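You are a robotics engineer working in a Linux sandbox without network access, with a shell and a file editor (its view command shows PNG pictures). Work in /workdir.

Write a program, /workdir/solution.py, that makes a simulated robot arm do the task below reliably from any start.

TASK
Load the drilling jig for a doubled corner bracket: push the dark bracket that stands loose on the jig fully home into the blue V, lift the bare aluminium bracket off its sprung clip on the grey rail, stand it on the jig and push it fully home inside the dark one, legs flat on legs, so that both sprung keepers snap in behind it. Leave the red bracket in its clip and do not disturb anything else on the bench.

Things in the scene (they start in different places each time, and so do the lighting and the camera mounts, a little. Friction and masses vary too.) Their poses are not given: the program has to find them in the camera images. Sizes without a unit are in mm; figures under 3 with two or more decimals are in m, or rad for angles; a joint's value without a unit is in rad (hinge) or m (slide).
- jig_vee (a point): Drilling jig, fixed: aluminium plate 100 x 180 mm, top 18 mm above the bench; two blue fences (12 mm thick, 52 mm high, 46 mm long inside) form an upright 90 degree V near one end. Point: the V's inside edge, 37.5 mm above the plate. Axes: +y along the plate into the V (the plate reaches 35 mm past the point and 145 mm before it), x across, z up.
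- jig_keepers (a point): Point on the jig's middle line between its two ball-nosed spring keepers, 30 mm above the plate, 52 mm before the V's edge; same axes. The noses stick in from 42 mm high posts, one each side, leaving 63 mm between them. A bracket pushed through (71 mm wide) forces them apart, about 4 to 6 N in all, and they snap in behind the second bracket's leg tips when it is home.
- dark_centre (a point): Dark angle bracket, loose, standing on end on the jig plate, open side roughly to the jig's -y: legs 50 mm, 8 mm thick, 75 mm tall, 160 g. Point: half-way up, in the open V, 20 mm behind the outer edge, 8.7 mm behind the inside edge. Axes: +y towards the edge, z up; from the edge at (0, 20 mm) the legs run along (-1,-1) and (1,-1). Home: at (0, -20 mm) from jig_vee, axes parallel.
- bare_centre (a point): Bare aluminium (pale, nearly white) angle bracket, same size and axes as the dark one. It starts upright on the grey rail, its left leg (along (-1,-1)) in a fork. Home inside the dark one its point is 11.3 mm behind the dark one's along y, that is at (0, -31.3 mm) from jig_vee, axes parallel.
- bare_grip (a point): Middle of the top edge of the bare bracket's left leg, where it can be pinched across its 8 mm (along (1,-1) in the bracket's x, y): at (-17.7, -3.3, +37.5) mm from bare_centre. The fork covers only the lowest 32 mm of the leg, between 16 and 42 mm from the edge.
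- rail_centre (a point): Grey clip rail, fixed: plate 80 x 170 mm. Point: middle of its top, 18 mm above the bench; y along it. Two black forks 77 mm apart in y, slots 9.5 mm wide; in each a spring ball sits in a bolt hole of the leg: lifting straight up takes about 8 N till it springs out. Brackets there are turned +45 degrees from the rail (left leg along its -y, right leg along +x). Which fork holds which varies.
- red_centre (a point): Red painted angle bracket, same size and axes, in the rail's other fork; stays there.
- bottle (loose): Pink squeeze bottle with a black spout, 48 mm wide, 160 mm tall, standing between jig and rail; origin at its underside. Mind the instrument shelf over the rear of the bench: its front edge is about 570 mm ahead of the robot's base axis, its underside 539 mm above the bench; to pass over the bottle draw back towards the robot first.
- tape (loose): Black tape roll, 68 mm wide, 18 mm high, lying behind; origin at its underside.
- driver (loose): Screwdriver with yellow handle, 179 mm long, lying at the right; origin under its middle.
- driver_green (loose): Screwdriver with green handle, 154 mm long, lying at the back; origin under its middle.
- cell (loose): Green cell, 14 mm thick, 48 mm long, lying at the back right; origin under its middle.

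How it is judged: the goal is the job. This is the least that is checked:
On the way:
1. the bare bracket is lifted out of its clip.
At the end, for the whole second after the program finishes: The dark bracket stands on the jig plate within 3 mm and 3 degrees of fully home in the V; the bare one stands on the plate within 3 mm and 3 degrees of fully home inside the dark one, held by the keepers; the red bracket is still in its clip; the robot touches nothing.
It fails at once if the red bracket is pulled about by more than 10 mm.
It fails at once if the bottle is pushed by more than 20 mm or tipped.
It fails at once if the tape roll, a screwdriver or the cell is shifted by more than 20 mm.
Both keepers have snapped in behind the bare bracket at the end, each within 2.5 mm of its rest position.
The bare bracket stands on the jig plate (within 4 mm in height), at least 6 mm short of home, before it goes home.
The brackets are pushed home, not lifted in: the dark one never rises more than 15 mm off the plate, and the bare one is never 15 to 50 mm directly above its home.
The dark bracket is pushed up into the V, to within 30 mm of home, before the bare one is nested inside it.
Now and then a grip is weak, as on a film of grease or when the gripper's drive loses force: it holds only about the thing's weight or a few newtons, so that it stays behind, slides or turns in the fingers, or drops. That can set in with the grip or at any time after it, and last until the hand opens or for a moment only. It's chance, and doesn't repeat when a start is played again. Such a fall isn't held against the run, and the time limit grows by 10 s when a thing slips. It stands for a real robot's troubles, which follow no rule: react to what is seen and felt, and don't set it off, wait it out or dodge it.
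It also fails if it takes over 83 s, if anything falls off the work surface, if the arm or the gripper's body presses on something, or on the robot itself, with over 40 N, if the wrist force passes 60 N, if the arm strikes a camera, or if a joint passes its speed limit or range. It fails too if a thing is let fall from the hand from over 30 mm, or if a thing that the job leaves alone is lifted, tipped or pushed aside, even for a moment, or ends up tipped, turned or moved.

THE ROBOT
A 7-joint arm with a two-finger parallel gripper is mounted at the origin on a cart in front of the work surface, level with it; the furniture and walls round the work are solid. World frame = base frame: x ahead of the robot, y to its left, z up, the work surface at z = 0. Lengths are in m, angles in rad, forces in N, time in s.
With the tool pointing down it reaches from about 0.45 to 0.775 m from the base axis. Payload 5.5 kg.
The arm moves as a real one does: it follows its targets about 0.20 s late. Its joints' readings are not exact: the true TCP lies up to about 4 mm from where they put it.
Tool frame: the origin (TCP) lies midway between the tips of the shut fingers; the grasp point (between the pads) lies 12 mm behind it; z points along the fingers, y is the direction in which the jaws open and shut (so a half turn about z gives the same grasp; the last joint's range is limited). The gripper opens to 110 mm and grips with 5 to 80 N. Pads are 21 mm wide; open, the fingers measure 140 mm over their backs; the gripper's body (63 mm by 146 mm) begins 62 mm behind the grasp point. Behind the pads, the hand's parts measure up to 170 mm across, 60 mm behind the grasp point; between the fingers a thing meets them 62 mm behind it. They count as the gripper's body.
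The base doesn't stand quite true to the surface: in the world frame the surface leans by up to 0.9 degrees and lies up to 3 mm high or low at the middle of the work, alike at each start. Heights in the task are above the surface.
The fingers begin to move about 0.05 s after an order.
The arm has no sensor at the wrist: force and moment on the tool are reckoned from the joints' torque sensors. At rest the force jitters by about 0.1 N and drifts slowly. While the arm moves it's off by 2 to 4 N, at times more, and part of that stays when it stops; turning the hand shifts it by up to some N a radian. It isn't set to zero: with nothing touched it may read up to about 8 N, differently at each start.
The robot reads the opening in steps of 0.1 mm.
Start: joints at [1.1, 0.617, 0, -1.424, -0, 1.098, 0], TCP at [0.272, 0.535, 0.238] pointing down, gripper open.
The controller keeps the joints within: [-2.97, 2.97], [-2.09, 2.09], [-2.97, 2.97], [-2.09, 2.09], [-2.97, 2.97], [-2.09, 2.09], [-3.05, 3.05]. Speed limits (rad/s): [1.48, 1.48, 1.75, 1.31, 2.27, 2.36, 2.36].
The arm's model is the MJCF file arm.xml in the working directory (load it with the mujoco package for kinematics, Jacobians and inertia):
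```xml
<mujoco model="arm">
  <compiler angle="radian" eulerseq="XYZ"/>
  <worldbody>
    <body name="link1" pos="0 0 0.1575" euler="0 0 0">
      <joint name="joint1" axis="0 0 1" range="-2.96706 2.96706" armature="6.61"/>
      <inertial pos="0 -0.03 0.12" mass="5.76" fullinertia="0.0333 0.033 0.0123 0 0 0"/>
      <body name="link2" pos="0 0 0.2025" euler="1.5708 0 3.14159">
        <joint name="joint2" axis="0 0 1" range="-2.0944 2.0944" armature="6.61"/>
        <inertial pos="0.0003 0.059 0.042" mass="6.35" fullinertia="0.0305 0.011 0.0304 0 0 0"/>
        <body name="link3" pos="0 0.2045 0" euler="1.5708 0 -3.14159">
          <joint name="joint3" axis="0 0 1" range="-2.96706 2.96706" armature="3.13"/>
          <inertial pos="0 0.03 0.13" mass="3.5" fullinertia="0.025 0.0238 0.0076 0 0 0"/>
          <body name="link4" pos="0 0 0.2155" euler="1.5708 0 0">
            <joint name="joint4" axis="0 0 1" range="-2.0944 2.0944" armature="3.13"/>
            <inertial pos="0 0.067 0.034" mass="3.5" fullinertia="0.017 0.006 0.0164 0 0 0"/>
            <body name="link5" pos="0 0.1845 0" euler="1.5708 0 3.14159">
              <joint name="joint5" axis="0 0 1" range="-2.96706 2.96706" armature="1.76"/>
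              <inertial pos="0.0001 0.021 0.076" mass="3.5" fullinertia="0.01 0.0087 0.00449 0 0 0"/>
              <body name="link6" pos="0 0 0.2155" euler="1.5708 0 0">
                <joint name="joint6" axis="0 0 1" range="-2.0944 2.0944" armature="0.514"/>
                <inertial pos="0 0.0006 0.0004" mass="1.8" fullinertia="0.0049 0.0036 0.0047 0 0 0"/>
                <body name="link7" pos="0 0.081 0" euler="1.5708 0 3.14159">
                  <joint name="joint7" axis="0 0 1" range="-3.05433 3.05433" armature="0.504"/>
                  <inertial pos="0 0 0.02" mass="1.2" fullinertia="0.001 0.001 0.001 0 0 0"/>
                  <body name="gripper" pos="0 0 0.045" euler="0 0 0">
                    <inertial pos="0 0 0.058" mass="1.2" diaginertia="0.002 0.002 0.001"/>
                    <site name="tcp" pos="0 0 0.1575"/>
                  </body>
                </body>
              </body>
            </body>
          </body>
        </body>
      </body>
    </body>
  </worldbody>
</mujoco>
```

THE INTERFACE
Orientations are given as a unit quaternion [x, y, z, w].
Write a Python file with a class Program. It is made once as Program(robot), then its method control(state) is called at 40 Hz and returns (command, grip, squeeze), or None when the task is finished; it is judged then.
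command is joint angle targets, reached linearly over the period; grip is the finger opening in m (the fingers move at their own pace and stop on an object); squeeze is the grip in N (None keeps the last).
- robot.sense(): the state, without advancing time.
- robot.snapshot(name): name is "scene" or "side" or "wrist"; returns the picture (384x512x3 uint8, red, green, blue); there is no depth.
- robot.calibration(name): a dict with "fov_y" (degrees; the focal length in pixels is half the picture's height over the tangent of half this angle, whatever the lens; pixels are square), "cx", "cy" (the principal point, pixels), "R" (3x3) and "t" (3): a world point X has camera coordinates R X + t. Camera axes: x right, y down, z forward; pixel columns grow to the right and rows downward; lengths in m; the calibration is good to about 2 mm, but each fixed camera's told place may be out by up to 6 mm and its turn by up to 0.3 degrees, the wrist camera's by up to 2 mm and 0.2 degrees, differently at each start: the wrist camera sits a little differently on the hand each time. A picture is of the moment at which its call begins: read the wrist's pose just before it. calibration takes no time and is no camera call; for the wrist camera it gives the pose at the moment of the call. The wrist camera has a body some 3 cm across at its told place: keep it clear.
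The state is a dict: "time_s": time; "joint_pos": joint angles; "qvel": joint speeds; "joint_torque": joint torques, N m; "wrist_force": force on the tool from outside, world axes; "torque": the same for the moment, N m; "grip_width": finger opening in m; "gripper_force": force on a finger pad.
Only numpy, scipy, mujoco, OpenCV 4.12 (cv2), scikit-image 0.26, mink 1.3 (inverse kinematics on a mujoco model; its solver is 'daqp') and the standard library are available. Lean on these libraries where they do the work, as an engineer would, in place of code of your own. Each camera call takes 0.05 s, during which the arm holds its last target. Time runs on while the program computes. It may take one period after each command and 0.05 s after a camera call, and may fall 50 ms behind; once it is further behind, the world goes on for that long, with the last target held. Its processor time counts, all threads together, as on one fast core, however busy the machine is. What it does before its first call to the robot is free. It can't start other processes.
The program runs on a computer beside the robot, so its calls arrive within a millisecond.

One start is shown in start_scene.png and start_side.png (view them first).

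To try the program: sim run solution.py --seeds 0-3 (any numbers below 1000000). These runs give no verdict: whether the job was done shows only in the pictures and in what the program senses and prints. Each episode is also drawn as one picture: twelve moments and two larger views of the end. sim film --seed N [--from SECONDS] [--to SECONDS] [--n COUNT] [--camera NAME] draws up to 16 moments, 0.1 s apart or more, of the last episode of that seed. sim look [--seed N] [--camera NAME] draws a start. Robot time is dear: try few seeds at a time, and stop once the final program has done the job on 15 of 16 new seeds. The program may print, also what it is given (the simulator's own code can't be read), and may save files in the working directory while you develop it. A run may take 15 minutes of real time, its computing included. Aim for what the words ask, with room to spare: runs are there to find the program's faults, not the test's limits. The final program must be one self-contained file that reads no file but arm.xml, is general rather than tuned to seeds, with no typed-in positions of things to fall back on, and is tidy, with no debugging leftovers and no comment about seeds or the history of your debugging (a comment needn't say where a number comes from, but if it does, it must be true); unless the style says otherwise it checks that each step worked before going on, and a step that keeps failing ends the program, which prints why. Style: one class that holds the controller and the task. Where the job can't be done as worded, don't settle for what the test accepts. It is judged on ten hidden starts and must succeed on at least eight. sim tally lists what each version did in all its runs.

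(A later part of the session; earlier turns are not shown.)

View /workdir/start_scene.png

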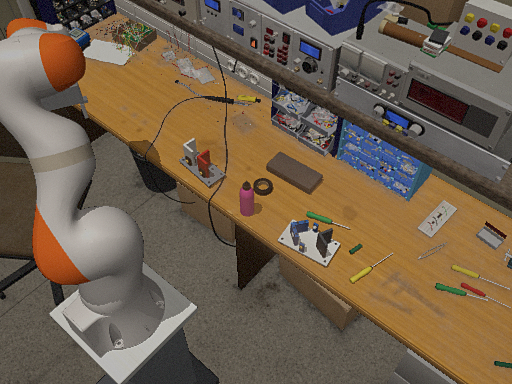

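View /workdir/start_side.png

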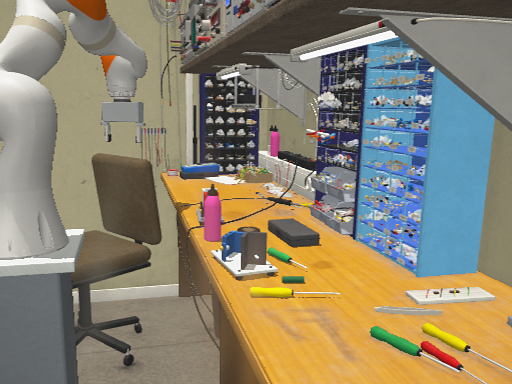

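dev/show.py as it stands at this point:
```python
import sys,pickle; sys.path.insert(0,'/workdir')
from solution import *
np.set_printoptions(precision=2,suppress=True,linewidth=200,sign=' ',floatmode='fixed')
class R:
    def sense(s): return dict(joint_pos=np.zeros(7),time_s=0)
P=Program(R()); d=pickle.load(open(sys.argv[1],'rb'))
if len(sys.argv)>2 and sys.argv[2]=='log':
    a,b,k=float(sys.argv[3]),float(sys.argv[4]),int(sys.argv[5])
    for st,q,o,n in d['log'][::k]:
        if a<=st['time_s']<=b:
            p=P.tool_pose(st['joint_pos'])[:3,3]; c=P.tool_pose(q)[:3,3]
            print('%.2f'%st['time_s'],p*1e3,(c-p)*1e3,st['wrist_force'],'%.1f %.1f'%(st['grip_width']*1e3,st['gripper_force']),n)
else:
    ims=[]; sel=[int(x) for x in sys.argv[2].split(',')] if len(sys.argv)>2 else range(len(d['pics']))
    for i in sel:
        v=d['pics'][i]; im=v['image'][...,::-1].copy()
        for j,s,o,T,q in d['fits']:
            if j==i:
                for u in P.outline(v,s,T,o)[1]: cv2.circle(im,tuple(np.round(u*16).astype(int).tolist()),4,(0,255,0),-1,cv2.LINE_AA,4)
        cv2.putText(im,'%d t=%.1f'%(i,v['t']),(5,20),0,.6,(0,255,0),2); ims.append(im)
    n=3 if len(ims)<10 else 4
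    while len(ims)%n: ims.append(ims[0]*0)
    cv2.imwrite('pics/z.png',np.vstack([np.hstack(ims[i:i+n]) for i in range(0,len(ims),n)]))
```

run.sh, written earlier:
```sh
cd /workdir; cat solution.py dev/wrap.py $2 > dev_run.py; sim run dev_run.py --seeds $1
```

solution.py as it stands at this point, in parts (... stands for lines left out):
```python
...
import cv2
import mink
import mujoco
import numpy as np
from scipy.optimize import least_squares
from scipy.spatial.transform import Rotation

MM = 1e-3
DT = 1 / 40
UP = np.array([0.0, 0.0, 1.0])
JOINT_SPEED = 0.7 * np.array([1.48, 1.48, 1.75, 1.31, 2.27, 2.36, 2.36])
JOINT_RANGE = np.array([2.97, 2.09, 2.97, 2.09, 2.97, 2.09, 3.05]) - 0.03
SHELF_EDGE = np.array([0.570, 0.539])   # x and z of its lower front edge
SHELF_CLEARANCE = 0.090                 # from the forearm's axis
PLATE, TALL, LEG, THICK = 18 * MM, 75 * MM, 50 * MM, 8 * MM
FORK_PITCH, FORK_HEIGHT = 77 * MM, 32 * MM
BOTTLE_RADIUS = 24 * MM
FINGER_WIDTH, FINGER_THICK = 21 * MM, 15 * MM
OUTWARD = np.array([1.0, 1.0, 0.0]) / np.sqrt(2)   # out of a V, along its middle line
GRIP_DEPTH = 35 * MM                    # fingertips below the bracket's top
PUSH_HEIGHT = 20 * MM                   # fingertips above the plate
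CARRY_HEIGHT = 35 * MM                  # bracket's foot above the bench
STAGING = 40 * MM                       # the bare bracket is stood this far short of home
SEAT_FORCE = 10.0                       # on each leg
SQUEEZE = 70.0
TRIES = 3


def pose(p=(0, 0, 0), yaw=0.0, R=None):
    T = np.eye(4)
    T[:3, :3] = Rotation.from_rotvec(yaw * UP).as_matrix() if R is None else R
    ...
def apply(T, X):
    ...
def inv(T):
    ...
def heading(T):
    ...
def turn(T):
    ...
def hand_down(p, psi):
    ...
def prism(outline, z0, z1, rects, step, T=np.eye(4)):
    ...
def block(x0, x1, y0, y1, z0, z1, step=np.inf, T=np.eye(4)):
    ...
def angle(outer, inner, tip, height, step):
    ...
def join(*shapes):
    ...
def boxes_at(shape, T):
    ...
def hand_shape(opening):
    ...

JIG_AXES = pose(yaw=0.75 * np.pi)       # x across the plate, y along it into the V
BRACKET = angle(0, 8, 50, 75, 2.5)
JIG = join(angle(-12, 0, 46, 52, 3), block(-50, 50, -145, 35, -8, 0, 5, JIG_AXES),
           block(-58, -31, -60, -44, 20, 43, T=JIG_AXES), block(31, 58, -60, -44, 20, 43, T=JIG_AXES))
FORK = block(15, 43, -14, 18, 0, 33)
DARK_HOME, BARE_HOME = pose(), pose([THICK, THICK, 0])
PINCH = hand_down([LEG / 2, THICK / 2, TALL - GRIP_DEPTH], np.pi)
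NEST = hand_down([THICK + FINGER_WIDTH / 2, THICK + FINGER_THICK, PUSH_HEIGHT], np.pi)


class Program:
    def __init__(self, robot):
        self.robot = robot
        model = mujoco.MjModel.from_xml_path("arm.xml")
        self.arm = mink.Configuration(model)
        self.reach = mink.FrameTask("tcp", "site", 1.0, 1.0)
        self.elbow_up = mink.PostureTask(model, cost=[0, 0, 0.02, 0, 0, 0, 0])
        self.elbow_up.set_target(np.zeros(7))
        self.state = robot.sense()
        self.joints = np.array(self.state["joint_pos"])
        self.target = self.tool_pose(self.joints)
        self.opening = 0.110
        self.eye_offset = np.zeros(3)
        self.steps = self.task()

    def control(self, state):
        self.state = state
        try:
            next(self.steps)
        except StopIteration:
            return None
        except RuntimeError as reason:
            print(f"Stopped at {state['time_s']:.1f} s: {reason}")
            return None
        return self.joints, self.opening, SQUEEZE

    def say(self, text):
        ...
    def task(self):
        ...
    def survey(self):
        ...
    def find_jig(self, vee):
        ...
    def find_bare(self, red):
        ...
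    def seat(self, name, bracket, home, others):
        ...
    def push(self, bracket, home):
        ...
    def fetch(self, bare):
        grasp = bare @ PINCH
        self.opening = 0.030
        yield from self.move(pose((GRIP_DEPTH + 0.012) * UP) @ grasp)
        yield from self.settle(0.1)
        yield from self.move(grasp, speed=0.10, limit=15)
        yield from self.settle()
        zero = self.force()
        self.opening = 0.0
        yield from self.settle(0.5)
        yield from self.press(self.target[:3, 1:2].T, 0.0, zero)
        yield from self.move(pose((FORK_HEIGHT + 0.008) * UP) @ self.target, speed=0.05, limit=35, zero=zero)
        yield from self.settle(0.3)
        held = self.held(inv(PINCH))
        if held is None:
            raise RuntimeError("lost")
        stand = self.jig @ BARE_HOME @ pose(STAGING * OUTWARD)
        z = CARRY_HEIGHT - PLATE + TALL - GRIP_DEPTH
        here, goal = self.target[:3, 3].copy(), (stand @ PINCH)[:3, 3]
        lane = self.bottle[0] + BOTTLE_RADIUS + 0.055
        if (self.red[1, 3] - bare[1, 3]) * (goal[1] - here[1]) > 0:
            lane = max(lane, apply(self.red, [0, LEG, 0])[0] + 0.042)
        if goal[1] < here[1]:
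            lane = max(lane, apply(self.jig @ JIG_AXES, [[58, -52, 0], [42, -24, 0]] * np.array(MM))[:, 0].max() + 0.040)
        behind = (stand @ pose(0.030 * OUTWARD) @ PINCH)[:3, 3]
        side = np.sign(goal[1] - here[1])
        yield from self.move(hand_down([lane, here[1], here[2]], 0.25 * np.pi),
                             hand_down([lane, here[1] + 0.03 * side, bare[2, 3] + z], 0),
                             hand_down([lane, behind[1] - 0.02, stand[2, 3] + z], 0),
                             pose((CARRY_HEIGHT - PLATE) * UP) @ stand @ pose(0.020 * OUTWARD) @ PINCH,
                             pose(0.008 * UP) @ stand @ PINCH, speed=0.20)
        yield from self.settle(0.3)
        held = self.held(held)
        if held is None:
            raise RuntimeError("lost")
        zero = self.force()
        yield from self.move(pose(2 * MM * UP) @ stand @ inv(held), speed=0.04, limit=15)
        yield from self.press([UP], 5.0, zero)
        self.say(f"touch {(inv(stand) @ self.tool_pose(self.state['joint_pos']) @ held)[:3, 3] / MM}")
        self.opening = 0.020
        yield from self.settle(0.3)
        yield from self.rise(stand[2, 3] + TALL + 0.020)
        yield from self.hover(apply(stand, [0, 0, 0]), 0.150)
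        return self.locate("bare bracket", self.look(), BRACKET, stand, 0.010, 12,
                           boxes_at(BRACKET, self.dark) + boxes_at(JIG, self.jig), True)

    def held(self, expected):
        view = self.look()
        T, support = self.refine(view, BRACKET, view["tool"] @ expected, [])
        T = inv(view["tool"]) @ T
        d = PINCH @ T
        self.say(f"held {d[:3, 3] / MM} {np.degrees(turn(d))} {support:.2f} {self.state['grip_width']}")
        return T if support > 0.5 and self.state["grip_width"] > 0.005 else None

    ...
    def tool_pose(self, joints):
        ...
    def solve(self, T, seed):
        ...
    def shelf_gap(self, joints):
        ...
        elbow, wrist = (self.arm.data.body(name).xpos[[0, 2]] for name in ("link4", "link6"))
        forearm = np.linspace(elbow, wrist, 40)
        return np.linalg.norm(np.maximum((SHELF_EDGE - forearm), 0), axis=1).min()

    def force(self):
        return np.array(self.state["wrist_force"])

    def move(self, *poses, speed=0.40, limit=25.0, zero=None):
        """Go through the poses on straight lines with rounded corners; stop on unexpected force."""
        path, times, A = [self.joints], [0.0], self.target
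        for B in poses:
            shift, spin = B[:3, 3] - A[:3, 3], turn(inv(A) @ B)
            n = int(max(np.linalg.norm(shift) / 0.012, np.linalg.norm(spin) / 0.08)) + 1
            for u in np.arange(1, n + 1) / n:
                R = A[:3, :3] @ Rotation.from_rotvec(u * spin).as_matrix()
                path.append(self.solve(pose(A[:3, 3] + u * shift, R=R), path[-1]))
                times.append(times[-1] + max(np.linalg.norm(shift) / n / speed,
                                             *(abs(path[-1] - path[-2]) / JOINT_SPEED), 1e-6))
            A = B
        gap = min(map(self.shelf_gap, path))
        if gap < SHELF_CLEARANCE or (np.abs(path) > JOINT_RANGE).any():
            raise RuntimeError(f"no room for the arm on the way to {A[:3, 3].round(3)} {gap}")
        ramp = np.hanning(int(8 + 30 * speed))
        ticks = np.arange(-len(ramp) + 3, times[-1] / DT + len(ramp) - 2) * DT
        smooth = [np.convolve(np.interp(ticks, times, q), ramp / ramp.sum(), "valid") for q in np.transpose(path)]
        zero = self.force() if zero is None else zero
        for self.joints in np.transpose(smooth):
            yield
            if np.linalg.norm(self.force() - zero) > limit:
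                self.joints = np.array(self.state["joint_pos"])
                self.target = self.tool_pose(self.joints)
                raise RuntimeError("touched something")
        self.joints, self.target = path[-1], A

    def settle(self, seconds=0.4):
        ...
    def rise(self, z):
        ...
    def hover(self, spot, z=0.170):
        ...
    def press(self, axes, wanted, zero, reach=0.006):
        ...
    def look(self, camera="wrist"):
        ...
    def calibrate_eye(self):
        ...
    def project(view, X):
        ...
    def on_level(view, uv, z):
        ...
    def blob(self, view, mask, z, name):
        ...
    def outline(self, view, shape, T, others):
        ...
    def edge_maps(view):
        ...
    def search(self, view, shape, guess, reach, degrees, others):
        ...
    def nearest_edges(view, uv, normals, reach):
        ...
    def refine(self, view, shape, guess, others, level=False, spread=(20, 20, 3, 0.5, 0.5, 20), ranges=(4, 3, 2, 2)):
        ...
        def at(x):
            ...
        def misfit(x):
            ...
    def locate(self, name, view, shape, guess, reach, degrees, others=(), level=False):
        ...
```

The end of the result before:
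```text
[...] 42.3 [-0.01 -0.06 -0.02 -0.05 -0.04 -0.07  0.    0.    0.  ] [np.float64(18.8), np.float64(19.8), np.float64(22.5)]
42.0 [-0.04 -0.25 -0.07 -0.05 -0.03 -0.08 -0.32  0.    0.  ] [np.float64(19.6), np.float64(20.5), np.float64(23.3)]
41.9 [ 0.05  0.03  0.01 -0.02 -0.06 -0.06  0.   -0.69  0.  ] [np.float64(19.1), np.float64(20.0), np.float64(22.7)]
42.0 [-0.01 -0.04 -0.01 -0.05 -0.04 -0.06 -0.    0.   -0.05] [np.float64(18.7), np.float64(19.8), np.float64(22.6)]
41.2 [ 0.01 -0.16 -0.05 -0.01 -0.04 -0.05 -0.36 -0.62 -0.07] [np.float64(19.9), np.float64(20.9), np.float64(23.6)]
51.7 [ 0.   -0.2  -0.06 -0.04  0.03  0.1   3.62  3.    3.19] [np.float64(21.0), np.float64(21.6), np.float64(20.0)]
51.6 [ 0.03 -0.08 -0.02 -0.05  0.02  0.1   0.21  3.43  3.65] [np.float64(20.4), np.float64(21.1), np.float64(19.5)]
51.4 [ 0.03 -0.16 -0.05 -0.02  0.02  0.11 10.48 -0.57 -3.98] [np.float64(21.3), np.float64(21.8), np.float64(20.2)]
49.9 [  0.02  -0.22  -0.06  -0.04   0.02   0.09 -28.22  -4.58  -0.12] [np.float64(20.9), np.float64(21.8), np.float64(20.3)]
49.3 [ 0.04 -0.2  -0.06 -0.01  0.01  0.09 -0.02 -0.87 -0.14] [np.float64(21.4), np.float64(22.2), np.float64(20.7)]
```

```bash
cd /workdir; python - <<'E'
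s=open('solution.py').read()
def rep(a,b):
    global s
    assert s.count(a)==1,a; s=s.replace(a,b)
rep('SHELF_CLEARANCE = 0.090 ','SHELF_CLEARANCE = 0.080 ')
rep('SQUEEZE = 70.0','FIRM, LIGHT = 80.0, 6.0')
rep('GRIP_DEPTH = 35','GRIP_DEPTH = 33')
rep('PINCH = hand_down([LEG / 2,','PINCH = hand_down([21.5 * MM,')
rep('self.opening = 0.110\n','self.opening, self.squeeze = 0.110, FIRM\n')
rep('self.opening, SQUEEZE','self.opening, self.squeeze')
rep('''        yield from self.settle(0.5)
        yield from self.press(self.target[:3, 1:2].T, 0.0, zero)
''','''        yield from self.settle(0.3)
''')
rep('speed=0.05, limit=35','speed=0.07, limit=35')
rep('''        if held is None:
            raise RuntimeError("lost")
        stand''','''        if held is None:
            yield from self.lost()
        stand''')
rep('''        yield from self.move(hand_down([lane, here[1], here[2]], 0.25 * np.pi),
                             hand_down([lane, here[1] + 0.03 * side, bare[2, 3] + z], 0),
''','''        yield from self.move(hand_down([here[0] + 0.045, here[1], here[2]], 0.4 * np.pi),
                             hand_down([lane, here[1], bare[2, 3] + z], 0.25 * np.pi),
                             hand_down([lane, here[1] + 0.06 * side, bare[2, 3] + z], 0),
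''')
rep('''pose(0.008 * UP) @ stand @ PINCH, speed=0.20)
        yield from self.settle(0.3)
        held = self.held(held)
        if held is None:
            raise RuntimeError("lost")
        zero = self.force()
        yield from self.move(pose(2 * MM * UP) @ stand @ inv(held), speed=0.04, limit=15)
        yield from self.press([UP], 5.0, zero)
''','''pose(0.006 * UP) @ stand @ inv(held), speed=0.20, watch=held)
        yield from self.settle(0.3)
        held = self.held(held)
        if held is None:
            yield from self.lost()
        self.squeeze = LIGHT
        yield from self.settle(0.1)
        zero = self.force()
        for _ in range(60):
            self.target = pose(-0.008 * DT * UP) @ self.target
            self.joints = self.solve(self.target, self.joints)
            yield
            if self.force()[2] - zero[2] > 4:
                break
        self.joints = np.array(self.state["joint_pos"])
        self.target = self.tool_pose(self.joints)
''')
rep('''        self.opening = 0.020
''','''        self.opening, self.squeeze = 0.020, FIRM
''')
rep('''    def held(self, expected):''','''    def lost(self):
        for _ in range(3):
            yield from self.settle(0.3)
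            self.look()
        self.look("scene"); self.look("side")
        raise RuntimeError("lost")

    def held(self, expected, quiet=False):''')
rep('''        self.say(f"held''','''        if not quiet or support < 0.6 or np.linalg.norm((inv(expected) @ T)[:3, 3]) > 0.0025:
          self.say(f"held''')
rep('limit=25.0, zero=None):','limit=25.0, zero=None, watch=None):')
rep('''        for self.joints in np.transpose(smooth):
            yield
''','''        smooth, i = np.transpose(smooth), 0
        while i < len(smooth):
            self.joints = smooth[i]
            yield
            i += 1
            if watch is not None:
                if self.state["grip_width"] < 0.005:
                    yield from self.lost()
                if i % 8 == 0:
                    self.held(watch, True)
                    i += 2
''')
rep('''        if gap < SHELF''','''        if gap < 0.1: self.say(f"gap {gap:.3f}")
        if gap < SHELF''')
open('solution.py','w').write(s)
E
sh dev/run.sh 3-10 | grep -v drawn
```

```text
seed 3: ran (26.07 s, 0.22 s of it while the program computed)
  peaks (forces smoothed over 0.04 s; joint_speed as a share of its limit): {'wrist_N': 12.98, 'joint_speed': 0.71}
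  printed:
      3.0 s  jig [ 530.1 -209.6   19.5] -133.5 0.71 0.78
      3.0 s  dark bracket [ 529.2 -288.4   19. ] -136.2 0.84 0.78
     12.0 s  dark bracket [ 530.3 -209.5   19.5] -133.6 0.64 0.67
     12.0 s  dark bracket pushed with 14 N, seen 0.2 mm and 0.1 deg from home
     13.9 s  red bracket [510.1 163.   22.1] -96.8 0.74 0.71
     15.0 s  bare bracket [521.2 239.9  24.2] -96.8 0.69 0.94
     18.9 s  held [ 0.56  0.07 -0.9 ] [-0.06 -0.72  0.03] 0.78 0.007638000000000001
     18.9 s  gap 0.093
     23.6 s  held [ 0.62 -0.33 -0.56] [-0.45 -0.87 -0.07] 0.50 0.007638000000000001
    Stopped at 24.6 s: lost
    /workdir/data/r_24927262.pkl
seed 4: ran (25.77 s, 0.34 s of it while the program computed)
  peaks (forces smoothed over 0.04 s; joint_speed as a share of its limit): {'wrist_N': 15.35, 'joint_speed': 0.73}
  printed:
      1.9 s  jig [553.  261.2  21.1] -143.2 0.88 0.97
      1.9 s  dark bracket [544.8 193.8  20.6] -146.0 0.92 0.95
     10.3 s  dark bracket [552.9 261.   21.2] -143.3 0.74 0.93
     10.3 s  dark bracket pushed with 13 N, seen 0.1 mm and 0.1 deg from home
     12.4 s  red bracket [ 526.3 -198.5   20.3] -96.3 0.88 0.93
     13.5 s  bare bracket [ 518.9 -275.3   22.1] -96.4 0.83 1.00
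     17.3 s  held [-0.53 -0.1  -0.94] [-0.12  0.16  0.1 ] 0.82 0.007638000000000001
     17.3 s  gap 0.098
     21.5 s  held [-0.43 -0.02 -1.18] [-0.07  0.22  0.17] 0.88 0.007638000000000001
     22.3 s  touch [0.13 0.07 2.27]
     24.3 s  bare bracket [544.8 210.2  20.7] -143.1 0.44 0.43
    Stopped at 24.3 s: the bare bracket is not where it should be
    /workdir/data/r_24926375.pkl
seed 5: ran (35.47 s, 0.32 s of it while the program computed)
  peaks (forces smoothed over 0.04 s; joint_speed as a share of its limit): {'wrist_N': 14.66, 'joint_speed': 0.73}
  printed:
      3.0 s  jig [ 535.5 -216.5   18.9] -139.4 0.85 0.89
      3.0 s  dark bracket [ 535.7 -289.9   19.1] -142.1 0.90 0.97
     11.5 s  dark bracket [ 535.6 -216.8   18.9] -139.5 0.87 0.85
     11.5 s  dark bracket pushed with 13 N, seen 0.2 mm and 0.1 deg from home
     13.6 s  red bracket [522.4 249.1  22.1] -99.0 0.87 0.88
     14.8 s  bare bracket [534.5 325.3  25.6] -98.9 0.71 0.93
     18.6 s  held [-0.18  0.04 -1.78] [-0.05 -0.3  -0.09] 0.92 0.007638000000000001
     18.6 s  gap 0.093
     23.7 s  held [ 0.06  0.07 -2.38] [ 0.06 -0.3   0.03] 0.99 0.007638000000000001
     24.5 s  touch [0.26 0.   1.92]
     26.5 s  bare bracket [ 531.2 -268.4   18.7] -139.4 0.57 0.61
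     34.1 s  bare bracket [ 534.7 -228.    18.6] -139.5 0.68 0.72
     34.1 s  bare bracket pushed with 12 N, seen 0.2 mm and 0.1 deg from home
     34.1 s  the jig is loaded
    /workdir/data/r_24932847.pkl
seed 6: ran (33.77 s, 0.28 s of it while the program computed)
  peaks (forces smoothed over 0.04 s; joint_speed as a share of its limit): {'wrist_N': 16.16, 'joint_speed': 0.74}
  printed:
      1.9 s  jig [541.5 236.3  20.7] -137.5 0.86 0.87
      1.9 s  dark bracket [540.3 148.4  20.6] -157.2 0.89 0.97
     10.8 s  dark bracket [541.6 235.8  22.7] -137.6 0.86 0.98
     10.8 s  dark bracket pushed with 14 N, seen 0.3 mm and 0.0 deg from home
     12.9 s  red bracket [ 529.1 -165.8   20.4] -93.1 0.87 0.88
     13.9 s  bare bracket [ 525.  -243.1   21.7] -93.4 0.77 1.00
     17.8 s  held [-0.58 -0.13 -0.51] [-0.2   0.11  0.  ] 0.84 0.007638000000000001
     17.8 s  gap 0.097
     21.7 s  held [-0.47 -0.12 -0.65] [-0.19  0.11  0.03] 0.93 0.007638000000000001
     22.4 s  touch [ 0.13 -0.01  2.38]
     24.6 s  bare bracket [538.7 184.5  20.5] -137.5 0.58 0.61
     32.4 s  bare bracket [541.  224.8  20.6] -137.7 0.77 0.91
     32.4 s  bare bracket pushed with 13 N, seen 0.1 mm and 0.1 deg from home
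     32.4 s  the jig is loaded
    /workdir/data/r_24930831.pkl
seed 7: ran (35.44 s, 0.32 s of it while the program computed)
  peaks (forces smoothed over 0.04 s; joint_speed as a share of its limit): {'wrist_N': 21.97, 'joint_speed': 0.71}
  printed:
      2.9 s  jig [ 539.9 -152.6   18.7] -140.4 0.87 0.86
      2.9 s  dark bracket [ 535.3 -233.7   18.9] -150.3 0.92 0.95
     11.5 s  dark bracket [ 540.  -153.1   18.8] -140.4 0.79 0.81
     11.5 s  dark bracket pushed with 13 N, seen 0.3 mm and 0.0 deg from home
     13.6 s  red bracket [518.3 256.6  23. ] -83.7 0.82 0.94
     14.7 s  bare bracket [507.6 334.4  26.9] -83.8 0.83 0.95
     18.7 s  held [ 1.05 -0.07 -2.41] [-0.1  -1.23  0.05] 0.86 0.007638000000000001
     18.7 s  gap 0.092
     23.7 s  held [ 0.79 -0.12 -2.45] [-0.19 -1.03 -0.06] 0.81 0.007638000000000001
     24.5 s  touch [-0.23 -0.1   2.85]
     26.5 s  bare bracket [ 534.5 -204.3   18.7] -140.2 0.51 0.70
     34.0 s  bare bracket [ 538.9 -164.3   22. ] -140.3 0.77 1.00
     34.0 s  bare bracket pushed with 12 N, seen 0.3 mm and 0.1 deg from home
     34.0 s  the jig is loaded
    /workdir/data/r_24957075.pkl
seed 8: ran (35.94 s, 0.29 s of it while the program computed)
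  peaks (forces smoothed over 0.04 s; joint_speed as a share of its limit): {'wrist_N': 16.18, 'joint_speed': 0.74}
  printed:
      1.7 s  jig [530.8 332.4  21.8] -129.5 0.84 0.88
      1.7 s  dark bracket [542.6 250.3  21.5] -142.3 0.88 0.97
     11.8 s  dark bracket [530.7 332.3  21.9] -129.7 0.73 0.82
     11.8 s  dark bracket pushed with 13 N, seen 0.1 mm and 0.1 deg from home
     14.2 s  red bracket [ 523.  -274.4   20.9] -92.7 0.81 0.91
     15.3 s  bare bracket [ 527.  -197.2   22.7] -92.7 0.88 0.97
     19.1 s  held [-0.17 -0.07 -1.03] [-0.14 -0.34 -0.11] 0.96 0.007638000000000001
     23.2 s  held [ 0.3   0.14 -1.5 ] [ 0.09 -0.47  0.05] 0.96 0.007638000000000001
     24.1 s  touch [0.52 0.19 1.63]
     26.3 s  bare bracket [535.2 280.   21.6] -129.6 0.61 0.76
     34.5 s  bare bracket [531.7 321.3  21.9] -129.5 0.74 0.84
     34.5 s  bare bracket pushed with 13 N, seen 0.4 mm and 0.1 deg from home
     34.5 s  the jig is loaded
    /workdir/data/r_24962569.pkl
seed 9: ran (35.63 s, 0.28 s of it while the program computed)
  peaks (forces smoothed over 0.04 s; joint_speed as a share of its limit): {'wrist_N': 59.09, 'joint_speed': 0.71}
  printed:
      2.9 s  jig [ 536.6 -147.2   18.7] -129.7 0.86 0.90
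      2.9 s  dark bracket [ 549.8 -224.4   19.3] -149.5 0.87 0.96
     11.5 s  dark bracket [ 536.9 -147.7   18.6] -129.9 0.80 0.82
     11.5 s  dark bracket pushed with 13 N, seen 0.4 mm and 0.2 deg from home
     13.5 s  red bracket [514.2 240.8  22.5] -81.8 0.83 0.91
     14.6 s  bare bracket [525.4 165.2  24.1] -82.0 0.85 1.00
     18.6 s  held [ 0.14 -0.11 -1.46] [-0.11 -0.36  0.03] 0.86 0.007638000000000001
     18.6 s  gap 0.090
     19.6 s  held [ 1.39 -0.54 -7.71] [-0.53 -2.68 -0.34] 0.84 0.007638000000000001
     19.8 s  held [ 2.1   0.11 -8.24] [ 0.04 -3.03 -0.04] 0.99 0.007638000000000001
     20.0 s  held [-0.63 -1.34  2.04] [-1.45 -0.82 -0.15] 0.52 0.007638000000000001
     20.2 s  held [-0.02 -0.88  0.19] [-0.92 -1.01  0.03] 0.52 0.007638000000000001
     20.4 s  held [ 0.36 -0.76 -0.89] [-0.62 -0.87  0.67] 0.53 0.007638000000000001
     20.6 s  held [ 1.08  0.11 -7.23] [-0.17 -2.59 -1.06] 0.50 0.007638000000000001
     20.8 s  held [ 0.77 -0.71 -3.86] [-0.99 -2.14 -0.59] 0.46 0.007638000000000001
     21.0 s  held [ 0.25 -0.71 -0.73] [-0.71 -1.27  0.05] 0.55 0.007638000000000001
     21.2 s  held [ 0.14 -1.26 -0.68] [-1.08 -1.02  0.66] 0.54 0.007638000000000001
     21.4 s  held [ 0.28 -0.63 -1.71] [-0.68 -1.45 -0.14] 0.59 0.007638000000000001
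     21.6 s  held [ 0.36 -0.75 -0.76] [-0.5  -0.55  1.12] 0.54 0.007638000000000001
     21.8 s  held [ 1.94 -0.32 -7.75] [-0.3  -3.08 -0.22] 0.84 0.007638000000000001
     22.0 s  held [ 1.74 -0.61 -7.45] [-0.37 -2.99 -0.22] 0.87 0.007638000000000001
     22.2 s  held [ 1.94 -0.29 -7.98] [-0.29 -3.   -0.21] 0.87 0.007638000000000001
     22.6 s  held [ 2.    0.7  -8.05] [ 0.53 -2.83 -0.09] 0.88 0.007638000000000001
     24.3 s  touch [  1.75   1.24 -10.78]
     26.5 s  bare bracket [ 542.3 -199.    18.6] -129.6 0.65 0.86
     34.2 s  bare bracket [ 537.5 -158.8   18.5] -129.7 0.83 0.94
     34.2 s  bare bracket pushed with 12 N, seen 0.2 mm and 0.0 deg from home
     34.2 s  the jig is loaded
    /workdir/data/r_24966343.pkl
seed 10: ran (34.08 s, 0.31 s of it while the program computed)
  peaks (forces smoothed over 0.04 s; joint_speed as a share of its limit): {'wrist_N': 19.68, 'joint_speed': 0.74}
  printed:
      2.0 s  jig [552.1 215.6  21.2] -142.0 0.83 0.88
      2.0 s  dark bracket [546.9 146.6  20.6] -138.7 0.87 0.97
     10.8 s  dark bracket [551.9 215.6  21.2] -141.9 0.77 0.85
     10.8 s  dark bracket pushed with 14 N, seen 0.1 mm and 0.1 deg from home
     12.8 s  red bracket [ 509.7 -233.7   20.6] -83.3 0.80 0.91
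     13.9 s  bare bracket [ 518.8 -309.9   22.9] -83.3 0.82 1.00
     17.9 s  held [ 0.59 -0.08 -1.66] [-0.17 -0.83  0.1 ] 0.88 0.007638000000000001
     21.9 s  held [ 0.89 -0.07 -1.98] [-0.12 -0.86  0.21] 0.94 0.007638000000000001
     22.8 s  touch [ 0.32 -0.02  1.83]
     24.8 s  bare bracket [545.3 164.4  20.7] -142.0 0.65 0.76
     32.7 s  bare bracket [550.5 204.5  21.1] -141.8 0.72 0.82
     32.7 s  bare bracket pushed with 13 N, seen 0.3 mm and 0.1 deg from home
     32.7 s  the jig is loaded
    /workdir/data/r_24959401.pkl
8 run
```

```bash
cd /workdir; cat > dev/lst.py <<'E'
import sys,pickle
d=pickle.load(open(sys.argv[1],'rb')); print([(i,round(v['t'],1)) for i,v in enumerate(d['pics'])])
E
python dev/lst.py data/r_24966343.pkl; python dev/show.py data/r_24966343.pkl log 18.5 24.5 3; python dev/show.py data/r_24966343.pkl 6,8,9,10,11,12,14,17,20,22,23,24; cp pics/z.png pics/z1.png;python dev/lst.py data/r_24927262.pkl; python dev/lst.py data/r_24926375.pkl; python dev/show.py data/r_24927262.pkl 2,3,4,6,-7,-6; cp pics/z.png pics/z2.png; python dev/show.py data/r_24926375.pkl 5,-2,-1
```

View /workdir/pics/z1.png

View /workdir/pics/z2.png

View /workdir/pics/z.png

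```text
[(0, 0.0), (1, 0.0), (2, 2.9), (3, 11.5), (4, 13.5), (5, 14.6), (6, 18.6), (7, 18.8), (8, 19.0), (9, 19.2), (10, 19.4), (11, 19.6), (12, 19.8), (13, 20.0), (14, 20.2), (15, 20.4), (16, 20.6), (17, 20.8), (18, 21.0), (19, 21.2), (20, 21.4), (21, 21.6), (22, 21.8), (23, 22.0), (24, 22.2), (25, 22.6), (26, 26.5), (27, 34.2)]
18.52 [ 532.07  144.02  104.60] [-0.01 -0.00  1.36] [-0.88  1.28 -4.00] 7.6 80.0 fetch/settle
18.59 [ 532.04  144.01  105.26] [ 0.06  0.01  0.69] [-0.80  1.49 -4.08] 7.6 80.0 fetch/move
18.72 [ 532.02  144.00  105.70] [ 1.60  0.02  0.25] [-0.92  1.50 -4.55] 7.6 80.0 fetch/move
18.79 [ 532.16  144.00  105.80] [ 7.67  0.06  0.16] [-1.40  1.77 -4.13] 7.6 80.0 fetch/move
18.92 [ 535.53  144.04  105.87] [ 23.45   0.05   0.06] [-2.15  0.87 -3.21] 7.6 80.0 fetch/move
18.99 [ 540.51  144.09  105.88] [31.15  0.00 -0.62] [-3.80  0.55 -3.34] 7.6 80.0 fetch/move
19.12 [ 557.25  144.23  105.64] [36.98 -0.12 -5.93] [-0.25  0.06 -3.10] 7.6 80.0 fetch/move
19.19 [ 567.96  144.27  104.71] [ 40.34  -0.17 -10.10] [-3.08  0.69 -2.56] 7.6 80.0 fetch/move
19.32 [ 590.60  144.37   99.74] [ 39.46  -1.54 -13.18] [ 0.62 -0.51 -3.56] 7.6 80.0 fetch/move
19.39 [ 603.04  144.27   95.95] [ 34.22  -6.67 -12.09] [-2.75 -0.55 -3.17] 7.6 80.0 fetch/move
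19.52 [ 623.35  141.49   88.97] [ 15.84 -20.29  -5.82] [ 0.65 -1.21 -3.12] 7.9 14.8 fetch/move
19.59 [ 630.64  137.26   86.25] [  8.55 -26.76  -3.10] [-0.77  0.81 -3.55] 7.6 80.0 fetch/move
19.72 [ 636.50  123.00   84.00] [  2.70 -30.61  -0.87] [-1.77 -2.61 -3.79] 7.6 80.0 fetch/move
19.79 [ 637.91  114.06   83.51] [  1.32 -33.97  -0.46] [-1.69 -0.49 -3.53] 7.6 80.0 fetch/move
19.92 [ 638.91   95.30   83.12] [  0.35 -39.21  -0.41] [-3.36 -4.48 -4.06] 7.6 80.0 fetch/move
19.99 [ 639.20   84.15   83.01] [  0.06 -43.06  -0.54] [-3.45  0.55 -3.94] 7.6 80.0 fetch/move
20.12 [ 639.48   60.27   82.68] [ -0.23 -44.17  -0.60] [-3.05 -4.25 -3.82] 7.6 80.0 fetch/move
20.19 [ 639.53   46.91   82.49] [ -0.28 -45.80  -0.65] [-3.74 -0.32 -4.18] 7.6 80.0 fetch/move
20.32 [ 639.60   21.16   82.08] [ -0.35 -45.05  -0.63] [-3.11 -4.04 -3.11] 7.6 80.0 fetch/move
20.39 [ 639.58    7.36   81.86] [ -0.33 -46.24  -0.65] [-4.13 -0.61 -3.23] 7.6 80.0 fetch/move
20.52 [639.60 -18.67  81.46] [ -0.35 -45.20  -0.64] [-3.24 -5.83 -3.58] 7.6 80.0 fetch/move
20.59 [639.59 -32.54  81.24] [ -0.34 -46.33  -0.65] [-3.49 -0.16 -2.80] 7.6 80.0 fetch/move
20.72 [639.64 -58.61  80.83] [ -0.38 -45.26  -0.64] [-2.31 -4.42 -3.68] 7.6 80.0 fetch/move
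20.79 [639.60 -72.49  80.61] [ -0.35 -46.37  -0.65] [-3.13 -1.18 -3.19] 7.6 80.0 fetch/move
20.92 [639.65 -98.57  80.20] [ -0.39 -45.29  -0.64] [-2.62 -4.49 -3.06] 7.6 80.0 fetch/move
20.99 [ 639.62 -112.45   79.97] [ -0.35 -46.40  -0.65] [-3.08 -1.72 -3.83] 7.6 80.0 fetch/move
21.12 [ 639.67 -138.53   79.57] [ -0.40 -45.31  -0.64] [-3.82 -4.08 -4.46] 7.6 80.0 fetch/move
21.19 [ 639.64 -152.43   79.34] [ -0.37 -46.42  -0.65] [-3.15 -0.86 -5.34] 7.6 80.0 fetch/move
21.32 [ 639.69 -178.50   78.94] [ -0.42 -45.34  -0.64] [-2.90 -4.64 -3.67] 7.6 80.0 fetch/move
21.39 [ 639.67 -192.41   78.70] [ -0.39 -46.43  -0.64] [-3.15  0.40 -2.93] 7.6 80.0 fetch/move
21.52 [ 639.72 -218.49   78.31] [ -3.63 -41.28  -0.59] [-3.55 -3.80 -4.58] 7.6 80.0 fetch/move
21.59 [ 639.38 -232.07   78.07] [-12.11 -31.04  -0.45] [-1.91 -1.53 -3.02] 7.6 80.0 fetch/move
21.72 [ 633.76 -251.40   77.65] [-29.56  -6.29  -0.03] [-3.31 -4.13 -3.38] 7.6 80.0 fetch/move
21.79 [ 627.05 -256.65   77.55] [-37.31   3.01   0.07] [ 0.17 -4.24 -3.75] 7.6 80.0 fetch/move
21.92 [ 607.20 -256.41   77.46] [-41.56   9.52   0.17] [-3.95 -2.35 -3.10] 7.6 80.0 fetch/move
21.99 [ 595.05 -254.19   77.52] [-43.73  11.46   0.05] [-0.02 -3.34 -3.66] 7.6 80.0 fetch/move
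22.12 [ 570.89 -248.15   77.46] [-36.80  16.84  -3.21] [-2.76 -0.92 -3.31] 7.6 80.0 fetch/move
22.19 [ 558.40 -244.08   77.12] [-27.55  21.38  -6.75] [-1.53 -2.59 -2.17] 7.6 80.0 fetch/move
22.32 [ 541.54 -232.69   73.72] [-11.38  15.02  -5.80] [-3.01 -1.63 -4.09] 7.6 80.0 fetch/move
22.39 [ 536.12 -226.64   71.50] [-5.96  9.01 -3.60] [-1.92 -0.08 -4.25] 7.6 80.0 fetch/settle
22.47 [ 534.22 -223.22   70.74] [-4.06  5.59 -2.84] [ 1.56 -9.70 35.13] 7.6 80.1 fetch/settle
22.54 [ 533.47 -221.50   70.54] [-3.32  3.86 -2.64] [  2.75 -13.50  47.74] 7.6 80.1 fetch/settle
22.62 [ 533.12 -220.65   70.45] [-2.97  3.02 -2.55] [  1.96 -14.05  54.80] 7.6 80.1 fetch/settle
22.74 [ 531.32 -218.86   69.10] [-1.16  1.23 -1.20] [-1.21 -2.22  3.11] 8.0 6.0 fetch/settle
22.82 [ 530.61 -218.04   68.32] [-0.46  0.41 -0.82] [-0.03 -3.42  5.18] 8.0 6.0 fetch
22.89 [ 530.54 -217.94   68.18] [-0.38  0.30 -1.28] [ 0.04 -3.66  5.35] 8.0 6.0 fetch
22.97 [ 530.51 -217.89   67.93] [-0.36  0.26 -1.63] [-0.17 -3.51  5.22] 8.0 6.0 fetch
23.04 [ 530.51 -217.87   67.53] [-0.35  0.24 -1.83] [-0.37 -3.23  5.43] 8.0 6.0 fetch
23.12 [ 530.50 -217.85   67.03] [-0.35  0.22 -1.93] [-0.19 -3.22  5.24] 8.0 6.0 fetch
23.19 [ 530.50 -217.84   66.48] [-0.35  0.21 -1.97] [-0.09 -3.15  5.31] 8.0 6.0 fetch
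23.27 [ 530.50 -217.84   65.90] [-0.35  0.20 -2.00] [-0.17 -2.78  5.46] 8.0 6.0 fetch
23.34 [ 530.50 -217.84   65.32] [-0.35  0.20 -2.01] [-0.01 -2.57  5.24] 8.0 6.0 fetch
23.42 [ 530.50 -217.83   64.72] [-0.35  0.20 -2.02] [-0.10 -2.15  5.26] 8.0 6.0 fetch
23.49 [ 530.51 -217.84   64.13] [-0.35  0.20 -2.02] [ 0.13 -2.28  5.33] 8.0 6.0 fetch
23.57 [ 530.51 -217.84   63.53] [-0.36  0.21 -2.02] [ 0.30 -2.61  5.10] 8.0 6.0 fetch
23.64 [ 530.52 -217.84   62.93] [-0.36  0.21 -2.03] [ 0.22 -2.73  5.28] 8.0 6.0 fetch
23.72 [ 530.52 -217.85   62.33] [-0.37  0.21 -2.03] [ 0.16 -2.66  5.22] 8.0 6.0 fetch
23.79 [ 530.52 -217.84   61.73] [-0.36  0.20 -2.03] [ 0.02 -2.82  5.03] 8.0 6.0 fetch
23.87 [ 530.52 -217.84   61.13] [-0.36  0.21 -2.03] [-0.15 -3.01  5.37] 8.0 6.0 fetch
23.94 [ 530.51 -217.84   60.53] [-0.36  0.21 -2.03] [-0.22 -2.89  5.41] 8.0 6.0 fetch
24.02 [ 530.52 -217.84   59.93] [-0.36  0.21 -2.03] [ 0.09 -3.25  5.42] 8.0 6.0 fetch
24.09 [ 530.52 -217.84   59.33] [-0.37  0.21 -2.03] [ 0.10 -3.49  5.05] 8.0 6.0 fetch
24.17 [ 530.51 -217.84   58.73] [-0.36  0.21 -2.02] [-0.04 -3.32  5.07] 8.0 6.0 fetch
24.24 [ 530.52 -217.84   58.13] [-0.37  0.21 -2.03] [ 0.01 -3.28  4.93] 8.0 6.0 fetch
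24.32 [ 530.54 -217.85   57.61] [-0.02  0.01  0.12] [-3.02 -2.09 22.68] 7.6 80.0 fetch/settle
24.39 [ 530.40 -217.77   57.21] [ 0.11 -0.07  0.52] [-1.64 -1.61 -1.52] 14.5 0.0 fetch/settle
24.47 [ 530.31 -217.73   57.23] [ 0.20 -0.11  0.50] [-1.15 -1.67 -1.07] 18.9 0.0 fetch/settle
[(0, 0.0), (1, 0.0), (2, 3.0), (3, 12.0), (4, 13.9), (5, 15.0), (6, 18.9), (7, 19.1), (8, 19.3), (9, 19.5), (10, 19.7), (11, 19.9), (12, 20.1), (13, 20.3), (14, 20.5), (15, 20.7), (16, 20.9), (17, 21.1), (18, 21.3), (19, 21.5), (20, 21.7), (21, 21.9), (22, 22.1), (23, 22.3), (24, 22.5), (25, 22.7), (26, 22.9), (27, 23.1), (28, 23.6), (29, 23.9), (30, 24.3), (31, 24.6), (32, 24.6), (33, 24.6)]
[(0, 0.0), (1, 0.0), (2, 1.9), (3, 10.3), (4, 12.4), (5, 13.5), (6, 17.3), (7, 17.6), (8, 17.8), (9, 18.0), (10, 18.2), (11, 18.4), (12, 18.6), (13, 18.8), (14, 19.0), (15, 19.2), (16, 19.4), (17, 19.6), (18, 19.8), (19, 20.0), (20, 20.2), (21, 20.4), (22, 20.6), (23, 20.8), (24, 21.0), (25, 21.2), (26, 21.5), (27, 24.3)]
```

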